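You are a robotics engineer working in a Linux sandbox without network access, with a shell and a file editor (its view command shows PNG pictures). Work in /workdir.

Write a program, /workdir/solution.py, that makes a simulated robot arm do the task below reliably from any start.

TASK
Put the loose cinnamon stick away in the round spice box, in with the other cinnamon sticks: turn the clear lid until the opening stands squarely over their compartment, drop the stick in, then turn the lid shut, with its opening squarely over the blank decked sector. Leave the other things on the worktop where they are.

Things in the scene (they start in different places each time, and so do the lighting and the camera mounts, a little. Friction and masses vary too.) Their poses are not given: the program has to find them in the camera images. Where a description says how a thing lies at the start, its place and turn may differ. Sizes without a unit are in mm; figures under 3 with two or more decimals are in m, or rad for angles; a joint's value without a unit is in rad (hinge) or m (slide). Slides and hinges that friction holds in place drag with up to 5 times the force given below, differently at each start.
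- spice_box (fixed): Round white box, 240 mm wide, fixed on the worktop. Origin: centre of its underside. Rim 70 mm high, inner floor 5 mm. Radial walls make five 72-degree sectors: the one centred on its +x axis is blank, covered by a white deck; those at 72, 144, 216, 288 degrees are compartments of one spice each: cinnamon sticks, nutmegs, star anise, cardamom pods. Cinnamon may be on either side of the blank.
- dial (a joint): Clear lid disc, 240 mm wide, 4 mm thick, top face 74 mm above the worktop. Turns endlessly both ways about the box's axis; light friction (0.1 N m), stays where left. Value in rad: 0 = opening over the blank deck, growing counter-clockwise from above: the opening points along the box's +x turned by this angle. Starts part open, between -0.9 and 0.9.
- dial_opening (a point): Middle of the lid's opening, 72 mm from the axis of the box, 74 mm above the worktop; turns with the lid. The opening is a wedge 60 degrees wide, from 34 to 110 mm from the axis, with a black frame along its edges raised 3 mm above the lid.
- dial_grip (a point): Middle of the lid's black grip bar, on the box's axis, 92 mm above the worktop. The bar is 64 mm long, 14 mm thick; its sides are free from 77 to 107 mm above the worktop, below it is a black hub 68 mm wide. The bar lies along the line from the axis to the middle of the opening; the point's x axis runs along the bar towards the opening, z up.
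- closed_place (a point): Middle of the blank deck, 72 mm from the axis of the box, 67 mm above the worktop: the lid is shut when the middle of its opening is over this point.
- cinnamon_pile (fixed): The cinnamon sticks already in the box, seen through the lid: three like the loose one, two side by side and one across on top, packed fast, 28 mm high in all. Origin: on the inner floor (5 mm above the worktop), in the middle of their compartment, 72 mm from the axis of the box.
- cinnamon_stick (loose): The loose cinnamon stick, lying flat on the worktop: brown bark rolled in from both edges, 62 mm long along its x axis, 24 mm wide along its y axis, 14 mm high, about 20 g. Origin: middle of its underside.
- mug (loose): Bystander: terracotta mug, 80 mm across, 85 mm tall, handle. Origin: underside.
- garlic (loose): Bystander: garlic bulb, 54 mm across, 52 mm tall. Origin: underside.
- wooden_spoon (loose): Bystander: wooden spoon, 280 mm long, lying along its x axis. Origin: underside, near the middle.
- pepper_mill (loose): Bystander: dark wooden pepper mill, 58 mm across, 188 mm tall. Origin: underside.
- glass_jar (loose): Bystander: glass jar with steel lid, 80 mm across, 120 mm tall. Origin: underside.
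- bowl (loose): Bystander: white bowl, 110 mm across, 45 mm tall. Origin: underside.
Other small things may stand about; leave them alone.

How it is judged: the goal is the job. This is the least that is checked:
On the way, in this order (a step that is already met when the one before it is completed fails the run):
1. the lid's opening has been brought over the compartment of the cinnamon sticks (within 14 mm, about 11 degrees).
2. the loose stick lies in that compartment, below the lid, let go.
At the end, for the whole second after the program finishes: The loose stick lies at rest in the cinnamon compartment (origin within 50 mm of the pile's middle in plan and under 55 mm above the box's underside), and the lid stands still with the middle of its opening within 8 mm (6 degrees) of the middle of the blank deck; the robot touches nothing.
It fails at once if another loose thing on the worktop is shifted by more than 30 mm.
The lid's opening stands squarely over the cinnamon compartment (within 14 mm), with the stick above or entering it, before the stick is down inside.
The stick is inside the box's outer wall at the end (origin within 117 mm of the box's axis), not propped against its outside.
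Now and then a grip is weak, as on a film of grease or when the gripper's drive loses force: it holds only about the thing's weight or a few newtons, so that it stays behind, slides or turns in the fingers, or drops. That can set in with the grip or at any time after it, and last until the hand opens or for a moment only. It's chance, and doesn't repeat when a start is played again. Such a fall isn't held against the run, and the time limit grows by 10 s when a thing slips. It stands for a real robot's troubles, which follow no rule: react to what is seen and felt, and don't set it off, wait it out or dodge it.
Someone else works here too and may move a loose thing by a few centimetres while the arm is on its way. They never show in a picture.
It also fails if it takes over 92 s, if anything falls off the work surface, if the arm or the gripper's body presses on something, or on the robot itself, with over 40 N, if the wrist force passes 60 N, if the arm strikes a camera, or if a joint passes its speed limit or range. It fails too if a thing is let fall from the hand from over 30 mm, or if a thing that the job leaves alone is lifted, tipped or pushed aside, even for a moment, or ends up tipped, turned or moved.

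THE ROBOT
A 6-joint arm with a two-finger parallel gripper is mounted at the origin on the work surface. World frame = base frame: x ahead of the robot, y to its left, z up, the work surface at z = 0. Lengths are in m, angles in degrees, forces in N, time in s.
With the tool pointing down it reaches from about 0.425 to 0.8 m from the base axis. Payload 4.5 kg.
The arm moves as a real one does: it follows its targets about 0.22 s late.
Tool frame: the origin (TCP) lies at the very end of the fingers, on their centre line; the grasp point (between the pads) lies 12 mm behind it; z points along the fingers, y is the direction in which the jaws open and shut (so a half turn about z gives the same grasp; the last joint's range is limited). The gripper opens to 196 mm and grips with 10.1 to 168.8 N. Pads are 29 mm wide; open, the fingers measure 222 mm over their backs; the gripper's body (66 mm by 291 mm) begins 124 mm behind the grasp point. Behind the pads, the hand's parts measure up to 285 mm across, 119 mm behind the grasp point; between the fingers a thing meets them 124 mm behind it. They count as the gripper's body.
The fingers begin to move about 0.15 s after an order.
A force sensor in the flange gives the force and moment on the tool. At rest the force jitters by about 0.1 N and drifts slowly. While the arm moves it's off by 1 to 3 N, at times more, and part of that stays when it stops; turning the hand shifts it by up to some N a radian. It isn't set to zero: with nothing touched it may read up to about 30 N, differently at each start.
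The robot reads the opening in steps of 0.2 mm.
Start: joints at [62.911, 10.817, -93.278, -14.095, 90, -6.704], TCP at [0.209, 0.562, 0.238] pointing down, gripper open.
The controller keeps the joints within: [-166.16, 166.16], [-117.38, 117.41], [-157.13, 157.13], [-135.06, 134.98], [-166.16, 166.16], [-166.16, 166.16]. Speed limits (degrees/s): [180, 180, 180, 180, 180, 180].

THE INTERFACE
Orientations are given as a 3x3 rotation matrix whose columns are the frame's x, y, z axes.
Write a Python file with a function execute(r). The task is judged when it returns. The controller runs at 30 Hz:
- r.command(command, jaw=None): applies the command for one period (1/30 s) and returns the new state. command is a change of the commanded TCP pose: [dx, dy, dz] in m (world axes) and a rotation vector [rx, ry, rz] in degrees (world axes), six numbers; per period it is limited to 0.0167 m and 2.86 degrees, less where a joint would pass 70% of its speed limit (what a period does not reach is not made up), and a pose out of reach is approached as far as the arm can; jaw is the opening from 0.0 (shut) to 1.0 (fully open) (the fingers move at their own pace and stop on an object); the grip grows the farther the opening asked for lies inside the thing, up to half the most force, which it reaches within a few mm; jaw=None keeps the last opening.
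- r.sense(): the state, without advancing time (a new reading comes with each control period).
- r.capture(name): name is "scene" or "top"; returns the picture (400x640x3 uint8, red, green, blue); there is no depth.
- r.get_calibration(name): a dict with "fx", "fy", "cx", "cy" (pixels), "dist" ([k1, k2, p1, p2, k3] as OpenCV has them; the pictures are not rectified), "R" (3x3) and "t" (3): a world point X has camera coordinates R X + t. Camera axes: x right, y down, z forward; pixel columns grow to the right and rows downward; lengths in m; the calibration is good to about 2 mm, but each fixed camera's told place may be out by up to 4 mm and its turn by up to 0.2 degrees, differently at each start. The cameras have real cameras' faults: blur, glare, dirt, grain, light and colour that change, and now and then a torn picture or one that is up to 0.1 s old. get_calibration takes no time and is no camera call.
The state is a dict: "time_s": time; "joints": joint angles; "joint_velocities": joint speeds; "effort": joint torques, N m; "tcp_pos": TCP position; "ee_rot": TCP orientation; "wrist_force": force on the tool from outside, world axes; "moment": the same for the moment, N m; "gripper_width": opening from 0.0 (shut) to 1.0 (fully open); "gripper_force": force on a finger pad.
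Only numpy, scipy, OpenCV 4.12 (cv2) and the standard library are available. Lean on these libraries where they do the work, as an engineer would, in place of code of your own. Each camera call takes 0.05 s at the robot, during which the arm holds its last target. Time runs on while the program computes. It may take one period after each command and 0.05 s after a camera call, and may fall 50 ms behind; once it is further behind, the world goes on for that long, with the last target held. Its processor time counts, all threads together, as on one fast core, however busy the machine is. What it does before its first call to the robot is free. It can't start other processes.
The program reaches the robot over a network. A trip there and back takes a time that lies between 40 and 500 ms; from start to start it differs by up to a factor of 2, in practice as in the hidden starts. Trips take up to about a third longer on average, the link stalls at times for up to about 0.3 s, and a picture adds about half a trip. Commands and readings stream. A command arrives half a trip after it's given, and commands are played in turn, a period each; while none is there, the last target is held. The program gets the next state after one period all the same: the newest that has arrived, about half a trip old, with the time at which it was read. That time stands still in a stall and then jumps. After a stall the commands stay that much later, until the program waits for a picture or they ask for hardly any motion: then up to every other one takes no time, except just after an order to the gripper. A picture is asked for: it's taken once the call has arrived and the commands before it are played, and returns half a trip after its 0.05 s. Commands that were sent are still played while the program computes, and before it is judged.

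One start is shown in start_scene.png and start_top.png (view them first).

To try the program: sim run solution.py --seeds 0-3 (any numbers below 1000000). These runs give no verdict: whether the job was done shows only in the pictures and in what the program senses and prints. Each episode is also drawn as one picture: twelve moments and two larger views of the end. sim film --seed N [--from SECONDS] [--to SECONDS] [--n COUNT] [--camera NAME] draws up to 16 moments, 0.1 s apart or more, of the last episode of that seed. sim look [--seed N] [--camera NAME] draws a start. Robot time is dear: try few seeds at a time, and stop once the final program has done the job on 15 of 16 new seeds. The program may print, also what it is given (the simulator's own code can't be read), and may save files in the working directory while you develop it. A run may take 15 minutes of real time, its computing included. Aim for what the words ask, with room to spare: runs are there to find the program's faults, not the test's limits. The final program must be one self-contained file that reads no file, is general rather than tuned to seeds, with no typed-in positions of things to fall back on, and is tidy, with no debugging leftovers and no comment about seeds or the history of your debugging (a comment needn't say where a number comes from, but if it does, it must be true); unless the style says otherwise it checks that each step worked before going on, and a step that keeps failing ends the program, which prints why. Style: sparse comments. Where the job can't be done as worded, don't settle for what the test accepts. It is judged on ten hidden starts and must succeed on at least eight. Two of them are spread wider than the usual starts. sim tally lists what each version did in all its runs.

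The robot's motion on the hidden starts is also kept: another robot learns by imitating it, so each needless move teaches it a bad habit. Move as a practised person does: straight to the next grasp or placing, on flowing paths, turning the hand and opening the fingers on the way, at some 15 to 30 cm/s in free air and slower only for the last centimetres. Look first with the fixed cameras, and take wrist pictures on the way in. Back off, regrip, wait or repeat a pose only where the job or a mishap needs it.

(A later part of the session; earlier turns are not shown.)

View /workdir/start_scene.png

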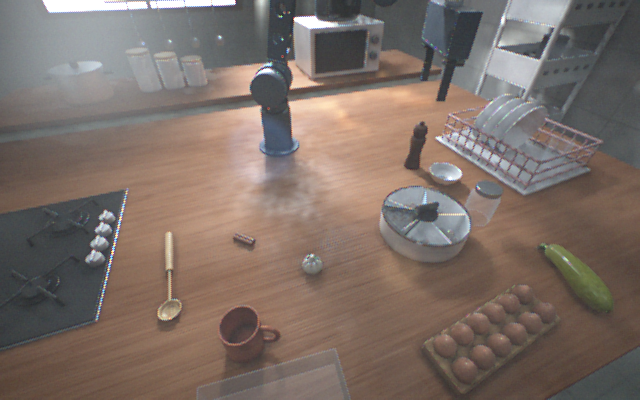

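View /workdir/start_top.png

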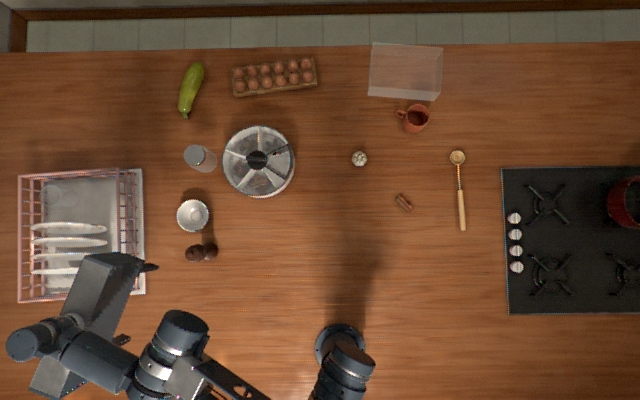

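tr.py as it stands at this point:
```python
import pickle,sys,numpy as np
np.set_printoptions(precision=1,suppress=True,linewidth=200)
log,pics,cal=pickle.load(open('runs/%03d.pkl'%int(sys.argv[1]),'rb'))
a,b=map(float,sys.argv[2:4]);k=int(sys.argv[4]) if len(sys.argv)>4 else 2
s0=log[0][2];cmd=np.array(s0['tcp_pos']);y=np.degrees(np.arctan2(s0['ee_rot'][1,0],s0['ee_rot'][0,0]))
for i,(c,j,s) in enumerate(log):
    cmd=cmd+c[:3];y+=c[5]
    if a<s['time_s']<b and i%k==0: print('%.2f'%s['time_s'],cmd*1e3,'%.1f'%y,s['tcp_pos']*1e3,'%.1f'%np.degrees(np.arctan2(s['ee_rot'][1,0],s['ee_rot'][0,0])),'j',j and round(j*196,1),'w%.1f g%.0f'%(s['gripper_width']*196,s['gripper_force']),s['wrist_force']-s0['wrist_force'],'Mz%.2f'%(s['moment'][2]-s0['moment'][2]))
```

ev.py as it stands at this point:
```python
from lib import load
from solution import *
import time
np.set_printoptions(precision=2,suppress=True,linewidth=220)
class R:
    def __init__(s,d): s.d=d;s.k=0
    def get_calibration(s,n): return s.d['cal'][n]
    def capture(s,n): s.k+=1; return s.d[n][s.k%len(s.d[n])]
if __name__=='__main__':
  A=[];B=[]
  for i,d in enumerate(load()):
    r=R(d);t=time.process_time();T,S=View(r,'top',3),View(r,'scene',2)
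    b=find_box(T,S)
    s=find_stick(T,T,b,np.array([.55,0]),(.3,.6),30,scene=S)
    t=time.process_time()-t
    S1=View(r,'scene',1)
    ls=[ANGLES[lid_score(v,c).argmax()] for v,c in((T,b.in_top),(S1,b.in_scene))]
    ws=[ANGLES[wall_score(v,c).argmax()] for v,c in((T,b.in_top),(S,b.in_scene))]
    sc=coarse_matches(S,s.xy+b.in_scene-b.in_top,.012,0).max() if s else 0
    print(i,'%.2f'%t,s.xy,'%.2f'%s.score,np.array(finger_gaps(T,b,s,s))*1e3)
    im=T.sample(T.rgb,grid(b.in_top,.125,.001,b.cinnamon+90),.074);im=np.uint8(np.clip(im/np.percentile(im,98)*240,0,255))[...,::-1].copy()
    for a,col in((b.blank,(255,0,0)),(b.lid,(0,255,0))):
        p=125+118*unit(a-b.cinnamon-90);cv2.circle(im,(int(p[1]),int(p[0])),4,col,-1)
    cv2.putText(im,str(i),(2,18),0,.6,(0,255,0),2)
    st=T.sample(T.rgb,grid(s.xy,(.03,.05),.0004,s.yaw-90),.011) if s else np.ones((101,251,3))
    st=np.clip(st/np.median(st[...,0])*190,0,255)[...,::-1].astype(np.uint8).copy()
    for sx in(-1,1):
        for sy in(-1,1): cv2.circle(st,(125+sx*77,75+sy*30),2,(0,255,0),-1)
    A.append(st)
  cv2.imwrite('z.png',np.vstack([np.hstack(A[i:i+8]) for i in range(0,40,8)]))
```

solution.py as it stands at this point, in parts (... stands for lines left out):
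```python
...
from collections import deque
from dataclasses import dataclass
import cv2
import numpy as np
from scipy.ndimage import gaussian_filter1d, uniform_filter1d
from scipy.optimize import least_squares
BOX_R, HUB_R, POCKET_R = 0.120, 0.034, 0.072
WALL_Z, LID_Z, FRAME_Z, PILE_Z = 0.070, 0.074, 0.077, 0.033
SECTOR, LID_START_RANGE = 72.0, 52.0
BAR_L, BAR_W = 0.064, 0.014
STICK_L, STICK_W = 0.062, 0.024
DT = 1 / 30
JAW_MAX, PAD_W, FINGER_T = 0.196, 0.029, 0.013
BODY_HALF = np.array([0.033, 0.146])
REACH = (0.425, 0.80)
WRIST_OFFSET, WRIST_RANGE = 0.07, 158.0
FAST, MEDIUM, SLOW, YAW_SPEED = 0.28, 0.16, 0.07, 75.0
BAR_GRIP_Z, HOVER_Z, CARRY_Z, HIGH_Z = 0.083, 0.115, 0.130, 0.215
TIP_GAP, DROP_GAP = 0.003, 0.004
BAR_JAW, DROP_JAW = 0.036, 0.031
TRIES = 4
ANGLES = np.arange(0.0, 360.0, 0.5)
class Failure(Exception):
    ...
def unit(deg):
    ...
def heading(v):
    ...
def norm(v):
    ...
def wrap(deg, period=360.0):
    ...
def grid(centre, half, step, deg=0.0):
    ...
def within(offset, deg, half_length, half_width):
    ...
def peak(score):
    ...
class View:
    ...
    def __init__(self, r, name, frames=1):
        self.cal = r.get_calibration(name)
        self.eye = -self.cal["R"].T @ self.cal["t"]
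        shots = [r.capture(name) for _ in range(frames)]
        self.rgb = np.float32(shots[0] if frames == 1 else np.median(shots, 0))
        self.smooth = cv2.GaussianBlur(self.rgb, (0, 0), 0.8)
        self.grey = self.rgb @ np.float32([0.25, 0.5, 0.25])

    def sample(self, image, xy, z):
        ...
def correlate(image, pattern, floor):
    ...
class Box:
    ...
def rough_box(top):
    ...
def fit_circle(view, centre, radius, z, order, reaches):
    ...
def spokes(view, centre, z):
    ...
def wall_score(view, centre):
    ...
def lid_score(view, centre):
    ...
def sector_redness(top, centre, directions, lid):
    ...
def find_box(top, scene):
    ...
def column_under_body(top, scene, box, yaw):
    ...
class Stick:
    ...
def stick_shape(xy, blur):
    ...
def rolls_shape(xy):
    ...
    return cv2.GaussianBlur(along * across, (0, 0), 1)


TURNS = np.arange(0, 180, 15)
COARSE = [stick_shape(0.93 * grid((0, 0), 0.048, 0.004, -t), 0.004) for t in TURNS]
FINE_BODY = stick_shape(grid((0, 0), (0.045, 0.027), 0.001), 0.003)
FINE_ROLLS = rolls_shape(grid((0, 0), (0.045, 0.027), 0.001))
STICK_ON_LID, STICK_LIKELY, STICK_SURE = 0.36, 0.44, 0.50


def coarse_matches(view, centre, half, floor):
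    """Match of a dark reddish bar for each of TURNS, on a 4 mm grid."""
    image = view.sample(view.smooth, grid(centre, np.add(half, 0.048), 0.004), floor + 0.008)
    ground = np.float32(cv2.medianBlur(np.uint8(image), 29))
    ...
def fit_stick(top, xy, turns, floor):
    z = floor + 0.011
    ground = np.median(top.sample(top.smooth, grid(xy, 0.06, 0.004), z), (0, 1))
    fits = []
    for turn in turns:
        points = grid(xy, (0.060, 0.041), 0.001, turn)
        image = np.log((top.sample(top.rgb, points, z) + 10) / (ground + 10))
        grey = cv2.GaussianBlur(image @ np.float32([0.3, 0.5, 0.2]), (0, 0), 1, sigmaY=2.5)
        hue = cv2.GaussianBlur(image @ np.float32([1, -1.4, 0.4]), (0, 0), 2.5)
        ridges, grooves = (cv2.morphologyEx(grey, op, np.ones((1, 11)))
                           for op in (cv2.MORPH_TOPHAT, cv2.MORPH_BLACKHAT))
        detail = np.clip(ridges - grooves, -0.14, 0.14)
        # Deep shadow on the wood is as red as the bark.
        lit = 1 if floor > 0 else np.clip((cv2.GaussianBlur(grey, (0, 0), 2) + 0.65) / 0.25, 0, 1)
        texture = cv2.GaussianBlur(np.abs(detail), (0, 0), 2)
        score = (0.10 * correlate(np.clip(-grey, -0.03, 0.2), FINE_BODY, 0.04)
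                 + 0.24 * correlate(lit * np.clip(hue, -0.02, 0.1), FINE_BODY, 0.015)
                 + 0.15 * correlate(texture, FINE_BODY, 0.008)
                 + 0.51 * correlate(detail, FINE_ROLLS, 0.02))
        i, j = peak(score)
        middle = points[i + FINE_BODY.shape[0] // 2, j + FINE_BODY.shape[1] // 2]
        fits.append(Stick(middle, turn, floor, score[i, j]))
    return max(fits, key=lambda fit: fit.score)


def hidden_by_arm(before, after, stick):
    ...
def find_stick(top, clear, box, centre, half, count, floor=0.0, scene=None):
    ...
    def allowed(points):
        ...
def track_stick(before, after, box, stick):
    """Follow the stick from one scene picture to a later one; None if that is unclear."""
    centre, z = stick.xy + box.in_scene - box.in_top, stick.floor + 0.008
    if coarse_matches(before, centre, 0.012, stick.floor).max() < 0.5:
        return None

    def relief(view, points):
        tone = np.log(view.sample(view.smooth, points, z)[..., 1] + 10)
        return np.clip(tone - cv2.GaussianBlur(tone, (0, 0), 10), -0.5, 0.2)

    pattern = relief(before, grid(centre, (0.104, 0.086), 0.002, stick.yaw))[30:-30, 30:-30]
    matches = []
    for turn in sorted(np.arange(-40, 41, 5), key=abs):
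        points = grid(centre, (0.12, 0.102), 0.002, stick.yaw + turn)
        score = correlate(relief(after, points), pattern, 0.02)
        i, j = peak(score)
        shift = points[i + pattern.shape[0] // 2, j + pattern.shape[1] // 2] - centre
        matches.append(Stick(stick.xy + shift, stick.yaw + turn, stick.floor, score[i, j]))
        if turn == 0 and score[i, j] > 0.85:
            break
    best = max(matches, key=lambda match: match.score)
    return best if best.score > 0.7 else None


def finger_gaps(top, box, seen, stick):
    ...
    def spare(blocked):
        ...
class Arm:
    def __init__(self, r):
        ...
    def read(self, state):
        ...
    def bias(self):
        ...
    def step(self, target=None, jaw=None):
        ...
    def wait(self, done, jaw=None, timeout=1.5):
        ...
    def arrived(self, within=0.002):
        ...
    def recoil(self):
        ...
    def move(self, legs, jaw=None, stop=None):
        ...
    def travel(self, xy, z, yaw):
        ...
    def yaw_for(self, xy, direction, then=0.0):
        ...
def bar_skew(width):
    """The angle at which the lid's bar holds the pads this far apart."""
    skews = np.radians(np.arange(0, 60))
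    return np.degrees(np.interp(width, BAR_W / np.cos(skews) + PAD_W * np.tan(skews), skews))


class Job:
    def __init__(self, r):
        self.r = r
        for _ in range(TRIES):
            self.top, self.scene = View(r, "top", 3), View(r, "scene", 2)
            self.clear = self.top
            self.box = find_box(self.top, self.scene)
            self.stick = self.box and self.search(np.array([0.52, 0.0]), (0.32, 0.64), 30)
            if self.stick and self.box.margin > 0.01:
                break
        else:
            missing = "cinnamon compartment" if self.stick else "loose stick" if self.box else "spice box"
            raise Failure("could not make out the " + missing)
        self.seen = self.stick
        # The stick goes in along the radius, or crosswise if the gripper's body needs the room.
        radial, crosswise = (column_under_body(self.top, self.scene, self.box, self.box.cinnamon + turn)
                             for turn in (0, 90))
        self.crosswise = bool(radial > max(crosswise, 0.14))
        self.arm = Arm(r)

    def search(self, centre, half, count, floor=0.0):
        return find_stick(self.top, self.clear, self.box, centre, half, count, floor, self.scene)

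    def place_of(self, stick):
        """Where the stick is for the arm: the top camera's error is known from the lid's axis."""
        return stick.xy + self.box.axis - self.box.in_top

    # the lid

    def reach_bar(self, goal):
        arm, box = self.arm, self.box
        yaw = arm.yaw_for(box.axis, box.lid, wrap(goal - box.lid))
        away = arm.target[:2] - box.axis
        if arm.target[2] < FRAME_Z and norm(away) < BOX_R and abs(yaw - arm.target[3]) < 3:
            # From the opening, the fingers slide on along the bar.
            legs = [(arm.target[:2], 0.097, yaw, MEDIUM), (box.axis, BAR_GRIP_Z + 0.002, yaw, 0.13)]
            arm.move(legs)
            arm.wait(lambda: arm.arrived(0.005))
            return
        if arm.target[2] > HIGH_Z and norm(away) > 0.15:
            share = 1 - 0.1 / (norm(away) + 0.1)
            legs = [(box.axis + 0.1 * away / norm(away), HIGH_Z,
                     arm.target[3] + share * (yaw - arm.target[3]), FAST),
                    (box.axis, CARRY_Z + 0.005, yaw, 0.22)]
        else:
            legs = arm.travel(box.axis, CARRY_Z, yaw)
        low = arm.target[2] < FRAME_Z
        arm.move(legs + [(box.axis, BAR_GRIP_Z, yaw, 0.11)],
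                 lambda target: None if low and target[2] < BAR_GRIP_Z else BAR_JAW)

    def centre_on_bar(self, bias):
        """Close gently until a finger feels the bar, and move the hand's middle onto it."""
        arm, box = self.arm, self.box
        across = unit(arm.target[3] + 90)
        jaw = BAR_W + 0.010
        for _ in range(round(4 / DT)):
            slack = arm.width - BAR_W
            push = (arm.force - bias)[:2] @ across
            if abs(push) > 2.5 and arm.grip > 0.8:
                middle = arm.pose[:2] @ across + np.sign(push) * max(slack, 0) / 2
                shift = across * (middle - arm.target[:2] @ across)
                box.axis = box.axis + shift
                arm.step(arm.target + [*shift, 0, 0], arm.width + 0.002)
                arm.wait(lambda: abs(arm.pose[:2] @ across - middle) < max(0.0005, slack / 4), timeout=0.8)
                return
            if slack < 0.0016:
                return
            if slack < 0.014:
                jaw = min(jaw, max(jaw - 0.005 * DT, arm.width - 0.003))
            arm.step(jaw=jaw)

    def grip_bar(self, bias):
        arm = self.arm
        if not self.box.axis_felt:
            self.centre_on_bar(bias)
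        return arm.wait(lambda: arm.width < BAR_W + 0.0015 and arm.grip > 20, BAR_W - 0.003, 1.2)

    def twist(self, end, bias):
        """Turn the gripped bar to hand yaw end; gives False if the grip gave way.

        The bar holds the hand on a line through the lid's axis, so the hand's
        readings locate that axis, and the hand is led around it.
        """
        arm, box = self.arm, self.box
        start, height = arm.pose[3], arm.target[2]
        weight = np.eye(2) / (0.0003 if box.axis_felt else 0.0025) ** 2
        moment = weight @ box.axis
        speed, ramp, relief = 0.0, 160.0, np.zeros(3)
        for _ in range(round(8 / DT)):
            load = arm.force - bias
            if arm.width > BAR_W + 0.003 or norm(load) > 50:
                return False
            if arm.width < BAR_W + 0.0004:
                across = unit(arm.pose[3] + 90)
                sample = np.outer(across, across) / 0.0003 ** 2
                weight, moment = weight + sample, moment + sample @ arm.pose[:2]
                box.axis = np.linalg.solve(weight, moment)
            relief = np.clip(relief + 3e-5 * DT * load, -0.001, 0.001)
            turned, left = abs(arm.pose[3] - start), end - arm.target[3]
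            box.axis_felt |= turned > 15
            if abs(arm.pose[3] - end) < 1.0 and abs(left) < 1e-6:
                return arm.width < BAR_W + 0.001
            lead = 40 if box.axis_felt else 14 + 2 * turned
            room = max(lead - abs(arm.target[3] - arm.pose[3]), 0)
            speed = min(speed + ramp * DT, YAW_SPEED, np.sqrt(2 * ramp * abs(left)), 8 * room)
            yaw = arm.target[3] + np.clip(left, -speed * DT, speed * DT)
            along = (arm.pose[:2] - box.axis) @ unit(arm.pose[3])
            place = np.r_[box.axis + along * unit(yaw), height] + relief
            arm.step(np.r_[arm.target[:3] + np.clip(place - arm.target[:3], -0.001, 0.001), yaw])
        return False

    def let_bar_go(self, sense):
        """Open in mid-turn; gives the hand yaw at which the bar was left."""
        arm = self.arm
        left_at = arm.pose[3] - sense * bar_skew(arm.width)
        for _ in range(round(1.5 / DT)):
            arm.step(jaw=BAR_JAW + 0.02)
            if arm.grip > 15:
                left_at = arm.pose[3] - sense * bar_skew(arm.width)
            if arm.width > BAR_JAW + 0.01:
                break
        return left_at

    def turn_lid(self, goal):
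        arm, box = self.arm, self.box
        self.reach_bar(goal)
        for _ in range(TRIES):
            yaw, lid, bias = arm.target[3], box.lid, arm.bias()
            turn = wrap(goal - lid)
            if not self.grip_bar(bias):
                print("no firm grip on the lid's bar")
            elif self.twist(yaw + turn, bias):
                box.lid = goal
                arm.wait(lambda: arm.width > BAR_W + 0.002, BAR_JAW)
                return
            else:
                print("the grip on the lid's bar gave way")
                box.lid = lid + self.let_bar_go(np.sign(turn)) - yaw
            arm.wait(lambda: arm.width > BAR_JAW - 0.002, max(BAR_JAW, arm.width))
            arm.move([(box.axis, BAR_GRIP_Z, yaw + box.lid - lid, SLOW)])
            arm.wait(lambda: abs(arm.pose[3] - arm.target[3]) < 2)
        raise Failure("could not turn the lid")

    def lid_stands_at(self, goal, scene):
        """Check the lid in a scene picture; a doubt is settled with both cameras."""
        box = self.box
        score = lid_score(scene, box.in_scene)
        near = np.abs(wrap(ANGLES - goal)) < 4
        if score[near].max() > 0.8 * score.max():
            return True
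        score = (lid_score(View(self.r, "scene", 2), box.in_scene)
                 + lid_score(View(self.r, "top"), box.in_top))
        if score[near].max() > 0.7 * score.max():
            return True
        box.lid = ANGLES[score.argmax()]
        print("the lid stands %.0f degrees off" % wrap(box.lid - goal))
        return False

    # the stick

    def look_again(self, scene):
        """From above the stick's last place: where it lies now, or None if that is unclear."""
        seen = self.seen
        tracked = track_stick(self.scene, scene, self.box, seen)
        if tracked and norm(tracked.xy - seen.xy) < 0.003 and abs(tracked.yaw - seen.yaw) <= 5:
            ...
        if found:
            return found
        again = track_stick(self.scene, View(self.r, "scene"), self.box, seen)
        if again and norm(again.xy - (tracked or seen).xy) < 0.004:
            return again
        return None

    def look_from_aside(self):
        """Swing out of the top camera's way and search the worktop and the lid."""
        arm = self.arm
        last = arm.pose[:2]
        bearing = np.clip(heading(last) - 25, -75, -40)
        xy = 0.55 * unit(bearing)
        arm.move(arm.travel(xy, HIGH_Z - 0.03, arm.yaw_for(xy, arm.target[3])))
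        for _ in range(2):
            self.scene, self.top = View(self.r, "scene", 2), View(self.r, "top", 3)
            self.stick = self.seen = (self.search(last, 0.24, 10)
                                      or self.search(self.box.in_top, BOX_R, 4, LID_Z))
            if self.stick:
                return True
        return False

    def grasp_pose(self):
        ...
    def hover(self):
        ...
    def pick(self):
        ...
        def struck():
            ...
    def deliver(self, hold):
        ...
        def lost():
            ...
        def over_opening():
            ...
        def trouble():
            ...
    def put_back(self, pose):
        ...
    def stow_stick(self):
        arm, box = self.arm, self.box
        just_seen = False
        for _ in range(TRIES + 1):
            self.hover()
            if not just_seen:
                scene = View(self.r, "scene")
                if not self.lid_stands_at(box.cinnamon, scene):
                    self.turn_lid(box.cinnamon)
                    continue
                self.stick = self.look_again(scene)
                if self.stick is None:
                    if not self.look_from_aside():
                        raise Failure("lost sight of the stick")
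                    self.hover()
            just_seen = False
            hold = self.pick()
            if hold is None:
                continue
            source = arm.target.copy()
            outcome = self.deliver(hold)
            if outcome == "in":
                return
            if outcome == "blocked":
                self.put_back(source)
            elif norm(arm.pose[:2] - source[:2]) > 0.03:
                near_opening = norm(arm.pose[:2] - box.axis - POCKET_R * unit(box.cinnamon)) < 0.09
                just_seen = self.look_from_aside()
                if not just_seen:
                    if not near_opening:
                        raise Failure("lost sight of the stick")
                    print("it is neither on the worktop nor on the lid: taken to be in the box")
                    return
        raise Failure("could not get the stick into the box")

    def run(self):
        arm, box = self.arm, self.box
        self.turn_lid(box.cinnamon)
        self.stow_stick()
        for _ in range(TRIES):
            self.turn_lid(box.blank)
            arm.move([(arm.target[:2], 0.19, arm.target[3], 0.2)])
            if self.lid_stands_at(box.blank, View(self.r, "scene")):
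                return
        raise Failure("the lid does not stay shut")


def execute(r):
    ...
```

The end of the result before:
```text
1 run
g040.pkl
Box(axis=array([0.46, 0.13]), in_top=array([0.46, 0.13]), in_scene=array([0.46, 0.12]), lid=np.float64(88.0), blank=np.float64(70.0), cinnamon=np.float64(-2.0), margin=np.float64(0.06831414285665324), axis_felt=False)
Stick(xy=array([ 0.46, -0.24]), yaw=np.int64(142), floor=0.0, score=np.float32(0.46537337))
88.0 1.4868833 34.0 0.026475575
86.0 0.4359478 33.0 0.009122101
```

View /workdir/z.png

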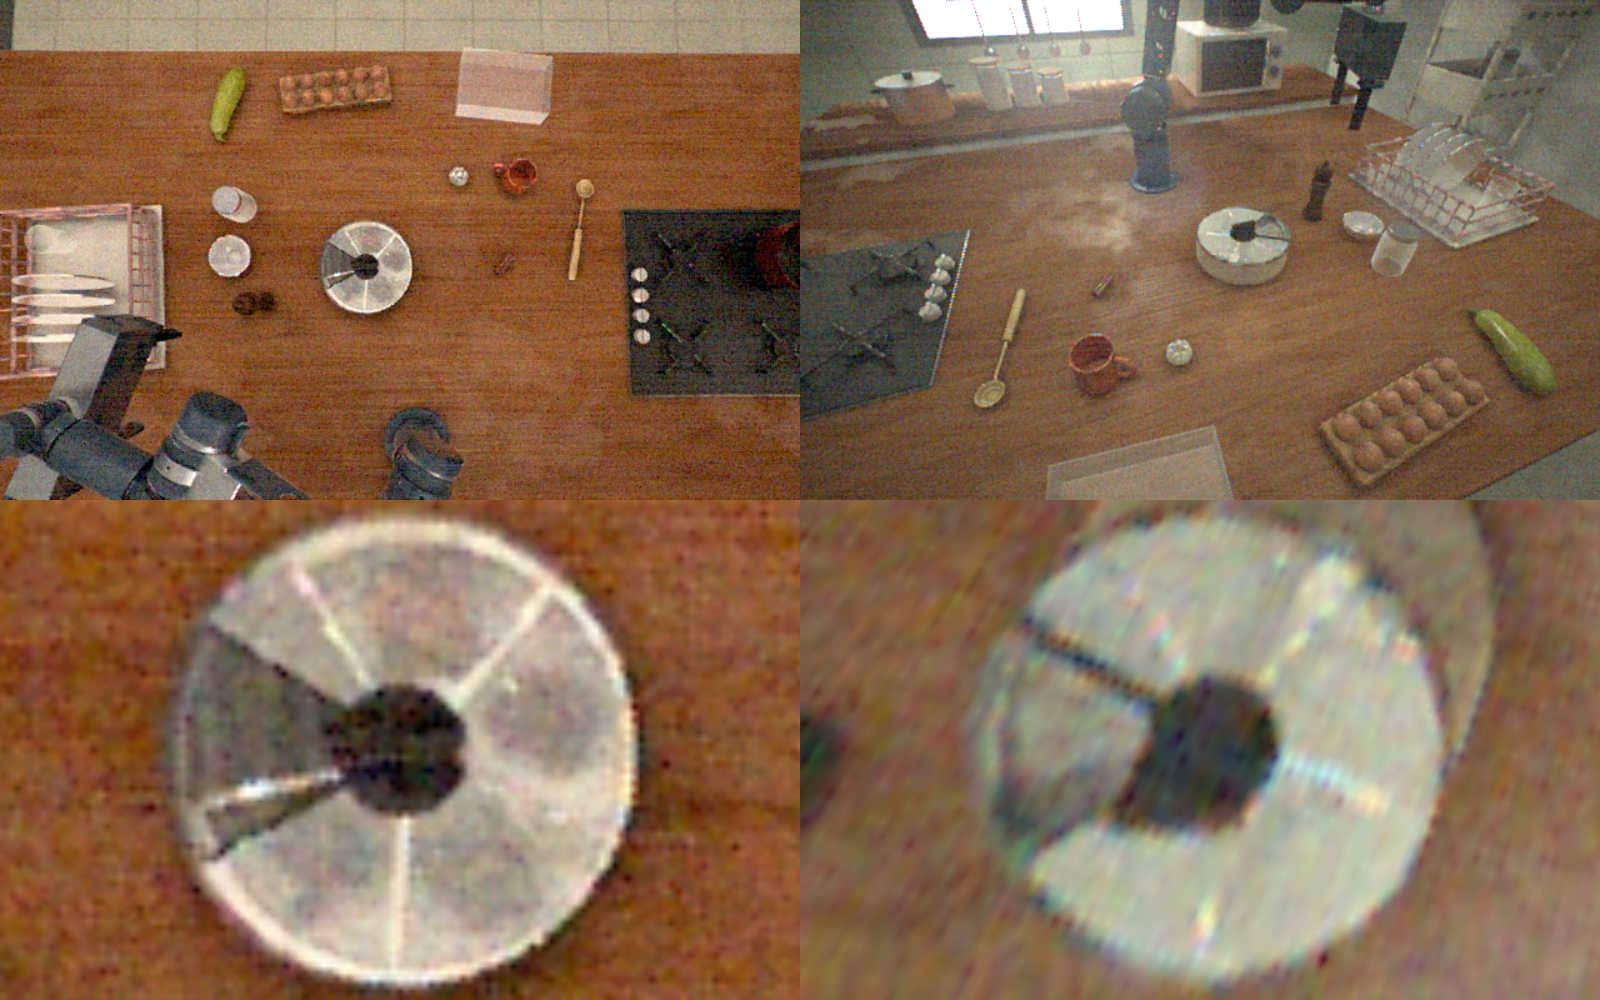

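```bash
cd /workdir; cat > v11.py <<'E'
import pickle,glob
from ev import *
for f in sorted(glob.glob('runs/*.pkl')):
    log,pics,cal=pickle.load(open(f,'rb'))
    V=lambda n,ks:View(R({'cal':cal,n:[pics[k][2] for k in ks]}),n,len(ks))
    b=find_box(V('top',(0,1,2)),V('scene',(3,4)))
    sc=[k for k,p in enumerate(pics) if p[1]=='scene' and k>4];o=[]
    s0=lid_score(V('scene',(3,4)),b.in_scene)[np.abs(wrap(ANGLES-b.lid))<4].max()
    for k,g in((sc[0],b.cinnamon),(sc[-1],b.blank)):
        s=lid_score(V('scene',[k]),b.in_scene);n=s[np.abs(wrap(ANGLES-g))<4].max();w=s[np.abs(wrap(ANGLES-g))<25].max()
        o+=[n,n/s.max(),n/w,np.percentile(s,75)]
    print(f[5:8],'%.2f'%s0,np.array(o),len(pics))
E
python3 v11.py
cat > v12.py <<'E'
from ev import *
import solution
src=open('solution.py').read()
D=load();print(len(D))
for name,rep in(('base',[]),('mean',[('np.median(shots, 0)','np.mean(shots, 0)')]),('mean+y4',[('np.median(shots, 0)','np.mean(shots, 0)'),('sigmaY=2.5','sigmaY=4')]),('mean+y4+h',[('np.median(shots, 0)','np.mean(shots, 0)'),('sigmaY=2.5','sigmaY=4'),('0.4]), (0, 0), 2.5)','0.4]), (0, 0), 3.5)')])):
    s=src
    for a,b in rep: assert a in s; s=s.replace(a,b)
    m=type(solution)('m');import sys;sys.modules['m']=m;exec(s,m.__dict__);S_=[];F=[];P=[]
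    for d in D:
        r=R(d);r.d=dict(d,top=d['top'][:3]);T,S=m.View(r,'top',3),m.View(r,'scene',2);b=m.find_box(T,S)
        m.STICK_SURE=9;fs=[];f0=m.fit_stick
        def g(*a):
            x=f0(*a);fs.append(x);return x
        m.fit_stick=g;st=m.find_stick(T,T,b,np.array([.52,0]),(.32,.64),20,scene=S);m.fit_stick=f0
        S_.append(st.score);P.append(st.xy);F.append(max(f.score for f in fs if norm(f.xy-st.xy)>.04))
    P=np.array(P)
    if name=='base':P0=P
    print(name,np.sort(S_)[:5],np.sort(F)[-4:],np.sort(norm(P-P0)*1e3)[-3:],S_[-1])
E
OMP_NUM_THREADS=1 python3 v12.py
```

```text
000 1.23 [1.15 1.   1.   0.23 0.54 1.   1.   0.13] 7
001 1.29 [1.16 1.   1.   0.15 1.15 1.   1.   0.12] 9
002 1.23 [1.21 1.   1.   0.27 0.51 1.   1.   0.11] 7
003 1.11 [1.12 1.   1.   0.29 0.93 1.   1.   0.12] 7
004 1.28 [0.91 1.   1.   0.14 0.75 1.   1.   0.11] 7
005 1.02 [0.8  1.   1.   0.09 0.83 1.   1.   0.17] 7
006 1.09 [1.29 1.   1.   0.16 1.02 1.   1.   0.19] 7
007 0.95 [0.46 1.   1.   0.2  0.7  1.   1.   0.28] 9
008 0.69 [0.94 1.   1.   0.1  0.54 1.   1.   0.09] 9
009 0.48 [0.86 1.   1.   0.09 0.32 1.   1.   0.05] 7
010 0.95 [0.47 1.   1.   0.19 0.75 1.   1.   0.29] 12
011 0.45 [0.32 1.   1.   0.05 0.32 1.   1.   0.01] 12
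012 0.67 [1.01 1.   1.   0.21 0.13 0.12 0.7  0.15] 24
013 0.87 [0.98 1.   1.   0.2  0.11 0.13 1.   0.19] 23
014 0.45 [0.32 1.   1.   0.05 0.3  1.   1.   0.02] 7
015 0.87 [0.98 1.   1.   0.2  0.86 1.   1.   0.13] 14
016 0.69 [1.   1.   1.   0.1  0.48 1.   1.   0.08] 14
017 1.02 [0.91 1.   1.   0.12 0.83 1.   1.   0.16] 10
018 1.28 [0.97 1.   1.   0.14 0.75 1.   1.   0.1 ] 12
019 1.11 [1.14 1.   1.   0.28 0.86 1.   1.   0.1 ] 12
020 0.90 [0.91 1.   1.   0.24 0.53 0.86 0.86 0.23] 7
021 0.88 [1.08 1.   1.   0.15 0.53 1.   1.   0.09] 9
022 1.33 [1.12 1.   1.   0.16 1.14 1.   1.   0.26] 7
023 1.19 [1.35 1.   1.   0.19 1.13 1.   1.   0.27] 9
024 1.10 [1.22 1.   1.   0.32 1.44 1.   1.   0.35] 7
025 0.69 [0.58 1.   1.   0.13 0.68 1.   1.   0.23] 7
026 1.26 [0.84 1.   1.   0.17 0.86 1.   1.   0.2 ] 7
027 0.91 [0.72 1.   1.   0.14 0.83 1.   1.   0.03] 9
028 0.94 [1.03 1.   1.   0.15 0.78 1.   1.   0.17] 17
029 1.02 [0.92 1.   1.   0.13 0.71 1.   1.   0.05] 17
030 0.83 [1.06 1.   1.   0.16 0.7  1.   1.   0.09] 17
031 0.94 [1.03 1.   1.   0.1  0.75 1.   1.   0.17] 19
032 0.65 [0.94 1.   1.   0.25 0.46 1.   1.   0.17] 17
033 0.84 [1.09 1.   1.   0.08 0.94 1.   1.   0.11] 17
41
base [0.47 0.52 0.55 0.56 0.58] [0.35 0.35 0.36 0.36] [0. 0. 0.] 0.46537337
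mean [0.48 0.52 0.54 0.56 0.58] [0.36 0.36 0.36 0.37] [1.17 1.53 2.2 ] 0.4805706
mean+y4 [0.52 0.52 0.55 0.58 0.59] [0.35 0.36 0.37 0.38] [1.   1.41 3.18] 0.51772034
mean+y4+h [0.52 0.53 0.56 0.58 0.6 ] [0.35 0.36 0.36 0.37] [1.17 1.41 3.19] 0.5252613
```

```bash
cd /workdir; python3 - <<'E'
s=open('solution.py').read()
def rep(a,b):
    global s
    assert s.count(a)==1,a
    s=s.replace(a,b)
rep("sigmaY=2.5","sigmaY=4")
rep("0.4]), (0, 0), 2.5)","0.4]), (0, 0), 3)")
rep("0.36, 0.44, 0.50","0.36, 0.43, 0.48")
rep('''        for _ in range(TRIES):
            self.top, self.scene = View(r, "top", 3), View(r, "scene", 2)
''','''        for frames in (3, 7, 15):
            self.top, self.scene = View(r, "top", frames), View(r, "scene", 2)
''')
a=s.index('    def lid_stands_at');b=s.index('    # the stick\n')
s=s[:a]+'''    def lid_seen_at(self, goal, scene):
        score = lid_score(scene, self.box.in_scene)
        off = np.abs(wrap(ANGLES - goal))
        return score[off < 4].max() > max(0.5 * score.max(), 0.8 * score[off < 15].max())

    def lid_measured_at(self, goal):
        """Settle a doubt about the lid with both cameras unobstructed."""
        box = self.box
        self.step_aside()
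        box.lid = ANGLES[np.argmax(lid_score(View(self.r, "top", 3), box.in_top)
                                   + lid_score(View(self.r, "scene", 2), box.in_scene))]
        if abs(wrap(box.lid - goal)) < 4:
            box.lid = goal
            return True
        print("the lid stands %.0f degrees off" % wrap(box.lid - goal))
        return False

'''+s[b:]
rep('''    def look_from_aside(self):
        """Swing out of the top camera's way and search the worktop and the lid."""
        arm = self.arm
        last = arm.pose[:2]
        bearing = np.clip(heading(last) - 25, -75, -40)
        xy = 0.55 * unit(bearing)
        arm.move(arm.travel(xy, HIGH_Z - 0.03, arm.yaw_for(xy, arm.target[3])))
        for _ in range(2):
            self.scene, self.top = View(self.r, "scene", 2), View(self.r, "top", 3)
''','''    def look_from_aside(self):
        """Search the worktop and the lid with both cameras unobstructed."""
        last = self.arm.pose[:2]
        self.step_aside()
        for frames in (3, 7):
            self.scene, self.top = View(self.r, "scene", 2), View(self.r, "top", frames)
''')
rep('''    # the lid

''','''    def step_aside(self):
        arm = self.arm
        xy = 0.55 * unit(np.clip(heading(arm.pose[:2]) - 25, -75, -40))
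        arm.move(arm.travel(xy, HIGH_Z - 0.03, arm.yaw_for(xy, arm.target[3])))

    # the lid

''')
rep('''                if not self.lid_stands_at(box.cinnamon, scene):
                    self.turn_lid(box.cinnamon)
                    continue
''','''                if not lid_checked:
                    lid_checked = self.lid_seen_at(box.cinnamon, scene)
                    if not lid_checked:
                        lid_checked = self.lid_measured_at(box.cinnamon)
                        if not lid_checked:
                            self.turn_lid(box.cinnamon)
                        continue
''')
rep("        just_seen = False\n        for _","        just_seen = lid_checked = False\n        for _")
rep('''0.19, arm.target[3], 0.2)])
            if self.lid_stands_at(box.blank, View(self.r, "scene")):''','''HIGH_Z, arm.target[3], 0.22)])
            if self.lid_seen_at(box.blank, View(self.r, "scene")) or self.lid_measured_at(box.blank):''')
rep('''                if not lid_checked:
                    lid_checked = self.lid_seen_at(box.cinnamon, scene)
                    if not lid_checked:
                        lid_checked = self.lid_measured_at(box.cinnamon)
                        if not lid_checked:
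                            self.turn_lid(box.cinnamon)
                        continue
''','''                if not (lid_measured or self.lid_seen_at(box.cinnamon, scene)):
                    lid_measured = self.lid_measured_at(box.cinnamon)
                    if not lid_measured:
                        self.turn_lid(box.cinnamon)
                    continue
''')
rep("just_seen = lid_checked = False","just_seen = lid_measured = False")
open('solution.py','w').write(s)
E
sed -i 's/range(0,40,8)/range(0,40,8)/' ev.py; OMP_NUM_THREADS=1 python3 ev.py | awk '{printf "%s ",$0; if(NR%4==0)print ""}' | sed 's/\[15. 15.\]//g'
cat solution.py tail.py > dev.py; sim run dev.py --seeds 202-203 | grep -v drawn
(cat solution.py tail.py; echo "_t=Job.turn_lid
def _q(self,goal):
    self.n=getattr(self,'n',0)+1
    _t(self,goal+(18 if self.n in(1,3) else 0)); self.box.lid=goal
Job.turn_lid=_q") > devA.py; sim run devA.py --seeds 201 | grep -v drawn
```

View /workdir/z.png

```text
0 0.16 [ 0.51 -0.17] 0.67  1 0.17 [ 0.48 -0.19] 0.71  2 0.16 [ 0.61 -0.24] 0.67  3 0.17 [ 0.5  -0.36] 0.62  
4 0.25 [ 0.58 -0.1 ] 0.67  5 0.16 [ 0.48 -0.25] 0.77  6 0.17 [ 0.54 -0.36] 0.69  7 0.17 [ 0.59 -0.34] 0.77  
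8 0.16 [ 0.38 -0.26] 0.60  9 0.16 [ 0.44 -0.26] 0.62  10 0.18 [ 0.46 -0.14] 0.72  11 0.17 [ 0.61 -0.09] 0.67  
12 0.15 [ 0.46 -0.35] 0.61  13 0.16 [ 0.44 -0.16] 0.63  14 0.17 [ 0.58 -0.26] 0.73  15 0.17 [ 0.58 -0.1 ] 0.66 [ 9.5 15. ] 
16 0.17 [ 0.57 -0.35] 0.74  17 0.16 [ 0.64 -0.21] 0.72  18 0.15 [ 0.39 -0.32] 0.71  19 0.25 [ 0.55 -0.35] 0.58  
20 0.16 [ 0.4  -0.21] 0.79  21 0.15 [ 0.4  -0.35] 0.67  22 0.16 [ 0.42 -0.23] 0.64  23 0.16 [ 0.53 -0.25] 0.77  
24 0.15 [ 0.61 -0.33] 0.70  25 0.16 [ 0.42 -0.27] 0.80  26 0.16 [ 0.55 -0.2 ] 0.74  27 0.15 [ 0.54 -0.21] 0.60  
28 0.17 [ 0.62 -0.2 ] 0.71 [ 8.5 15. ] 29 0.15 [ 0.58 -0.26] 0.75  30 0.16 [ 0.44 -0.18] 0.74  31 0.16 [ 0.55 -0.25] 0.58  
32 0.17 [ 0.52 -0.31] 0.71  33 0.16 [ 0.53 -0.2 ] 0.78  34 0.16 [ 0.48 -0.27] 0.64  35 0.16 [ 0.41 -0.17] 0.70  
36 0.16 [ 0.35 -0.35] 0.66  37 0.15 [ 0.46 -0.26] 0.51  38 0.16 [ 0.47 -0.4 ] 0.77  39 0.15 [ 0.42 -0.34] 0.72  
40 0.50 [ 0.46 -0.24] 0.51  seed 202: ran (28.43 s, 1.09 s of it while the program computed)
  peaks (forces smoothed over 0.04 s; joint_speed as a share of its limit): {'wrist_N': 15.22, 'joint_speed': 0.42}
  printed:
      7.4 grip_bar -> True F17 w13.9
      9.5 twist -> True F12 w13.7 axis-top [-1.6 -0.8] scene-top [ 1.8 -4.9]
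     11.8 look_again -> None F0 w54.0
     13.8 look_from_aside -> True F4 w54.0
     17.9 pick -> 0.02187636641221374 F4 w23.4
     21.9 deliver -> in F6 w28.0
     23.8 grip_bar -> True F6 w13.9
     25.6 twist -> True F5 w13.7 axis-top [-1.7 -0.8] scene-top [ 1.8 -4.9]
    the stick is put away and the lid is shut
    log 35
seed 203: ran (31.77 s, 0.1 s of it while the program computed)
  peaks (forces smoothed over 0.04 s; joint_speed as a share of its limit): {'wrist_N': 19.77, 'joint_speed': 0.43}; upsets: ['cinnamon_stick was moved 23 mm at 17.4 s']
  printed:
      7.3 grip_bar -> True F15 w13.9
      7.5 twist -> False F10 w17.3 axis-top [ 2.7 -3.5] scene-top [ 8.5 -8.4]
    the grip on the lid's bar gave way
     11.8 grip_bar -> True F2 w13.9
     14.8 twist -> True F20 w13.7 axis-top [ 1.4 -5.3] scene-top [ 8.5 -8.4]
     17.5 look_again -> stick d=[-8.3 23.6] dyaw=0 sc=0.82 F0 w54.0
     20.7 pick -> 0.02187636641221374 F2 w23.4
     25.0 deliver -> in F6 w28.0
     27.0 grip_bar -> True F4 w13.7
     28.8 twist -> True F5 w13.7 axis-top [ 1.3 -5.3] scene-top [ 8.5 -8.4]
    the stick is put away and the lid is shut
    log 34
2 run
seed 201: stopped at 18.29 s: the force at the wrist passed 60 N (18.29 s, 0.1 s of it while the program computed)
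  peaks (forces smoothed over 0.04 s; joint_speed as a share of its limit): {'wrist_N': 62.64, 'joint_speed': 0.4}
  printed:
      6.4 grip_bar -> True F8 w13.7
      9.4 twist -> True F8 w13.7 axis-top [-1.  -2.6] scene-top [ 1.5 -0.6]
     12.3 look_again -> stick d=[0. 0.] dyaw=0 sc=0.68 F0 w54.0
     14.2 pick -> 0.02206189312977099 F5 w23.6
    the stick caught on its way in
     18.2 deliver -> blocked F37 w23.6
    log 36
1 run
```

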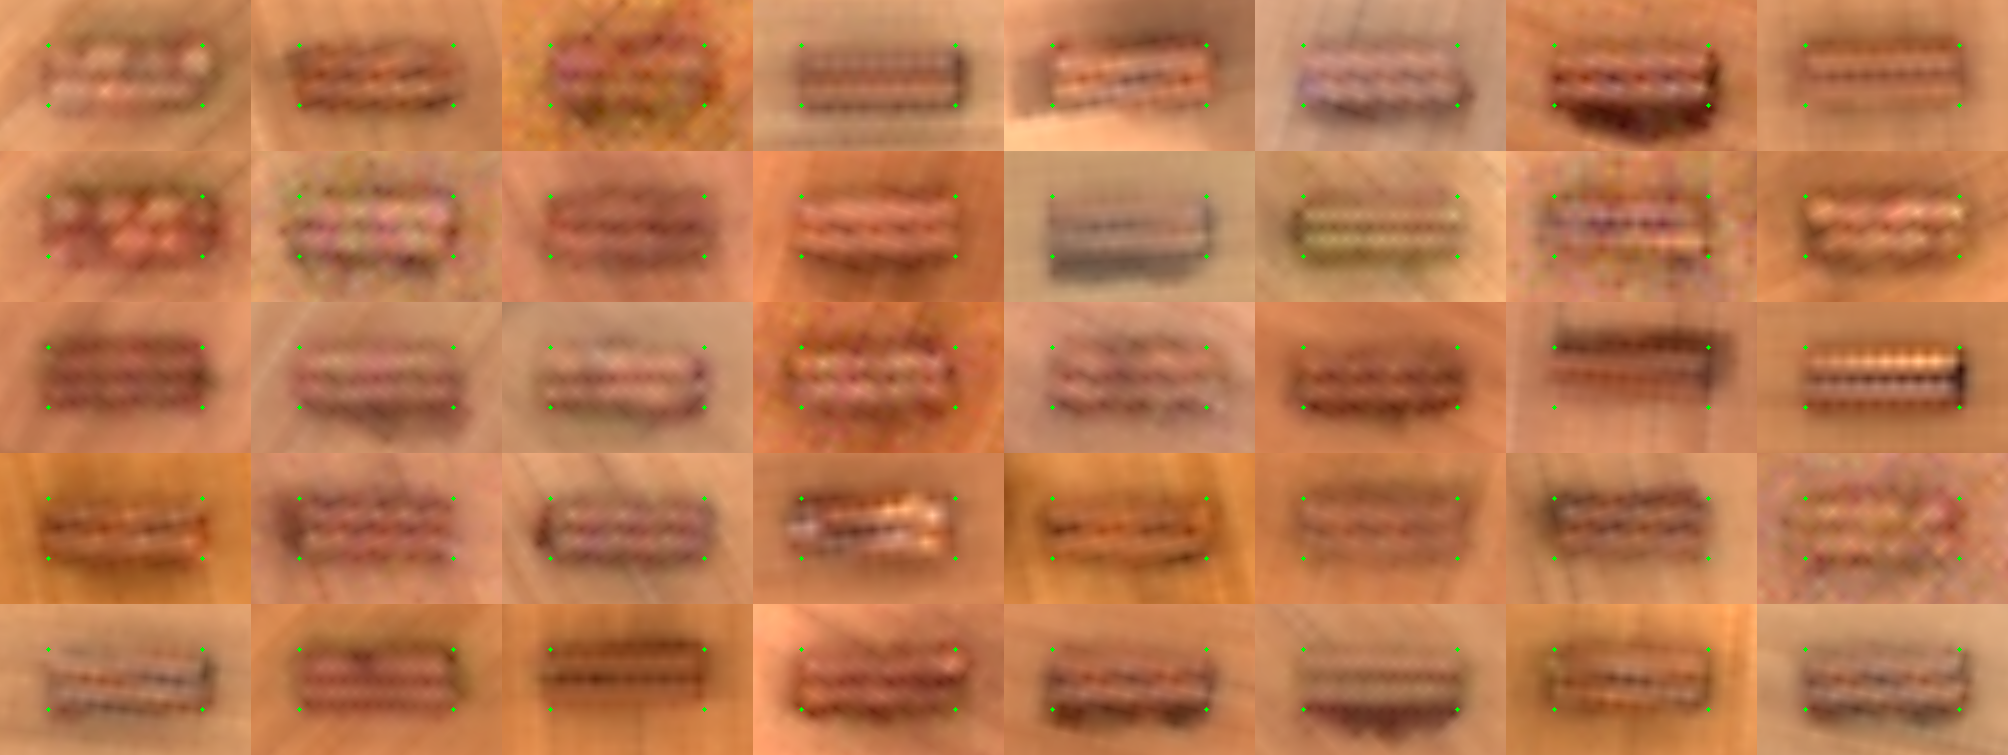

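```bash
cd /workdir; python3 tr.py 34 6.6 7.7 2 | cut -c1-130; cat > v13.py <<'E'
import pickle,glob
from ev import *
import solution
src=open('solution.py').read()
import sys
def mod(rep):
    s=src.replace("return best if best.score > 0.7 else None","return best")
    for a,b in rep: assert a in s; s=s.replace(a,b)
    m=type(solution)('m');sys.modules['m']=m;exec(s,m.__dict__);return m
M=[mod([]),mod([("        return np.clip(tone - cv2","        return np.clip(cv2.GaussianBlur(tone, (0, 0), 1.5) - cv2")])]
for f in sorted(glob.glob('runs/*.pkl'))[::1]:
    log,pics,cal=pickle.load(open(f,'rb'))
    V=lambda n,ks:View(R({'cal':cal,n:[pics[k][2] for k in ks]}),n,len(ks))
    k=[k for k,p in enumerate(pics) if p[1]=='scene' and p[0]>1][0]
    T,S,S2=V('top',(0,1,2)),V('scene',(3,4)),V('scene',[k]);b=find_box(T,S);st=find_stick(T,T,b,np.array([.52,0]),(.32,.64),30,scene=S)
    if st is None: print(f,'none');continue
    o=[m.track_stick(S,S2,b,st) for m in M]
    s=lid_score(S2,b.in_scene);off=np.abs(wrap(ANGLES-b.cinnamon))
    print(f[5:8],'c%.2f'%coarse_matches(S,st.xy+b.in_scene-b.in_top,.012,0).max(),[x and ('%.2f'%x.score,((x.xy-st.xy)*1e3).round().tolist(),int(x.yaw-st.yaw)) for x in o],'lid %.2f'%(s[off<4].max()/s[off<30].max()))
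E
python3 v13.py
```

```text
6.63 [475.4 111.9  83. ] 52.5 [475.5 112.1  83.4] 52.5 j 14.7 w17.1 g0 [-0.5  0.7  0.1] Mz0.04
6.70 [475.4 111.9  83. ] 52.5 [475.5 112.1  83.4] 52.5 j 14.3 w16.7 g0 [-0.5  0.6  0.3] Mz0.05
6.77 [475.4 111.9  83. ] 52.5 [475.5 112.1  83.4] 52.5 j 14.0 w16.5 g0 [-0.4  0.5  0.3] Mz0.05
6.84 [475.4 111.9  83. ] 52.5 [475.5 112.1  83.4] 52.5 j 13.7 w16.1 g0 [-0.4  0.5  0.1] Mz0.04
6.90 [475.4 111.9  83. ] 52.5 [475.5 112.   83.4] 52.5 j 13.3 w15.8 g2 [ 2.  -0.2 -2.6] Mz0.01
6.97 [476.2 111.4  83. ] 52.5 [475.6 111.9  83.4] 52.5 j 17.6 w15.4 g2 [ 4.4 -0.6 -3.7] Mz0.00
7.03 [476.2 111.4  83. ] 52.5 [475.7 111.8  83.5] 52.5 j None w15.2 g3 [ 6.  -0.3 -4.7] Mz-0.00
7.10 [476.2 111.4  83. ] 52.5 [475.8 111.7  83.5] 52.5 j None w14.8 g4 [ 8.6 -0.5 -6.2] Mz-0.01
7.17 [476.2 111.4  83. ] 52.5 [475.9 111.5  83.5] 52.5 j 11.0 w14.5 g4 [ 9.4 -1.1 -6.4] Mz-0.02
7.24 [476.2 111.4  83. ] 52.5 [476.  111.4  83.6] 52.5 j 11.0 w14.1 g6 [12.1 -1.  -8.7] Mz-0.04
7.29 [476.2 111.4  83. ] 52.5 [476.  111.4  83.6] 52.5 j 11.0 w14.1 g17 [11.4 -0.1 -7.8] Mz-0.26
7.35 [476.1 111.4  83. ] 52.7 [476.1 111.4  83.5] 52.5 j None w13.9 g25 [ 9.1  1.3 -4.9] Mz-0.26
7.41 [476.1 111.4  83. ] 53.6 [476.  111.4  83.5] 52.5 j None w14.8 g0 [-1.1  0.8  0.3] Mz0.04
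7.51 [476.1 111.3  83. ] 55.2 [475.8 111.4  83.2] 52.5 j None w17.3 g0 [-0.9  0.5 -0.1] Mz0.04
7.58 [476.1 111.3  83. ] 55.2 [475.7 111.4  83.1] 52.5 j 56.0 w16.7 g0 [-0.9  0.4 -0.2] Mz0.04
7.63 [476.1 111.3  83. ] 55.2 [476.  111.2  83.1] 52.5 j 56.0 w13.7 g84 [ 4.7  0.3 -6.4] Mz0.09
7.67 [476.1 111.3  83. ] 55.2 [476.  111.2  83.1] 52.5 j 56.0 w13.7 g84 [ 2.   0.3 -3.6] Mz0.08
000 c0.81 [('0.98', [0.0, 0.0], 0), ('0.98', [0.0, 0.0], 0)] lid 1.00
001 c0.77 [('0.94', [-12.0, 22.0], 0), ('0.96', [-12.0, 22.0], 0)] lid 1.00
002 c0.81 [('0.98', [0.0, 0.0], 0), ('0.98', [0.0, 0.0], 0)] lid 1.00
003 c0.84 [('0.97', [0.0, 0.0], 0), ('0.97', [0.0, 0.0], 0)] lid 1.00
004 c0.77 [('0.98', [0.0, 0.0], 0), ('0.99', [0.0, 0.0], 0)] lid 1.00
005 c0.78 [('0.95', [0.0, 0.0], 0), ('0.96', [0.0, 0.0], 0)] lid 1.00
006 c0.69 [('0.96', [0.0, 0.0], 0), ('0.96', [0.0, 0.0], 0)] lid 1.00
007 c0.83 [('0.91', [9.0, 13.0], 0), ('0.92', [9.0, 13.0], 0)] lid 1.00
008 c0.80 [('0.95', [-19.0, -11.0], 0), ('0.96', [-18.0, -9.0], 0)] lid 1.00
009 c0.77 [('0.99', [0.0, 0.0], 0), ('0.99', [0.0, 0.0], 0)] lid 1.00
010 c0.83 [('0.91', [9.0, 13.0], 0), ('0.92', [9.0, 13.0], 0)] lid 1.00
011 c0.78 [('0.96', [0.0, 0.0], 0), ('0.97', [0.0, 0.0], 0)] lid 1.00
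012 c0.70 [('0.93', [0.0, 0.0], 0), ('0.95', [0.0, 0.0], 0)] lid 1.00
013 c0.37 [None, None] lid 1.00
014 c0.78 [('0.96', [0.0, 0.0], 0), ('0.97', [0.0, 0.0], 0)] lid 1.00
015 c0.37 [None, None] lid 1.00
016 c0.80 [('0.95', [-19.0, -11.0], 0), ('0.96', [-19.0, -11.0], 0)] lid 1.00
017 c0.78 [('0.94', [0.0, 0.0], 0), ('0.96', [0.0, 0.0], 0)] lid 1.00
018 c0.77 [('0.99', [0.0, 0.0], 0), ('0.99', [0.0, 0.0], 0)] lid 1.00
019 c0.84 [('0.96', [0.0, 0.0], 0), ('0.97', [0.0, 0.0], 0)] lid 1.00
020 c0.69 [('0.95', [0.0, 0.0], 0), ('0.95', [0.0, 0.0], 0)] lid 1.00
021 c0.65 [('0.87', [1.0, -18.0], 0), ('0.88', [1.0, -18.0], 0)] lid 1.00
022 c0.77 [('0.99', [0.0, 0.0], 0), ('0.99', [0.0, 0.0], 0)] lid 1.00
023 c0.67 [('0.89', [-25.0, 8.0], 0), ('0.90', [-25.0, 8.0], 0)] lid 1.00
024 c0.75 [('0.98', [0.0, 0.0], 0), ('0.98', [0.0, 0.0], 0)] lid 1.00
025 c0.68 [('0.93', [0.0, 0.0], 0), ('0.94', [0.0, 0.0], 0)] lid 1.00
026 c0.77 [('0.99', [0.0, 0.0], 0), ('0.99', [0.0, 0.0], 0)] lid 1.00
027 c0.77 [('0.92', [23.0, 20.0], 0), ('0.93', [24.0, 19.0], 0)] lid 1.00
028 c0.76 [('0.99', [0.0, 0.0], 0), ('0.99', [0.0, 0.0], 0)] lid 1.00
029 c0.79 [('0.99', [0.0, 0.0], 0), ('0.99', [0.0, 0.0], 0)] lid 1.00
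030 c0.74 [('0.99', [0.0, 0.0], 0), ('0.99', [0.0, 0.0], 0)] lid 1.00
031 c0.75 [('0.93', [-17.0, -21.0], 0), ('0.95', [-17.0, -21.0], 0)] lid 1.00
032 c0.78 [('0.91', [0.0, 0.0], 0), ('0.91', [0.0, 2.0], 0)] lid 1.00
033 c0.72 [('0.99', [0.0, 0.0], 0), ('0.99', [0.0, 0.0], 0)] lid 1.00
034 c0.65 [('0.84', [-8.0, 24.0], 0), ('0.86', [-7.0, 22.0], 0)] lid 1.00
035 c0.46 [None, None] lid 1.00
```

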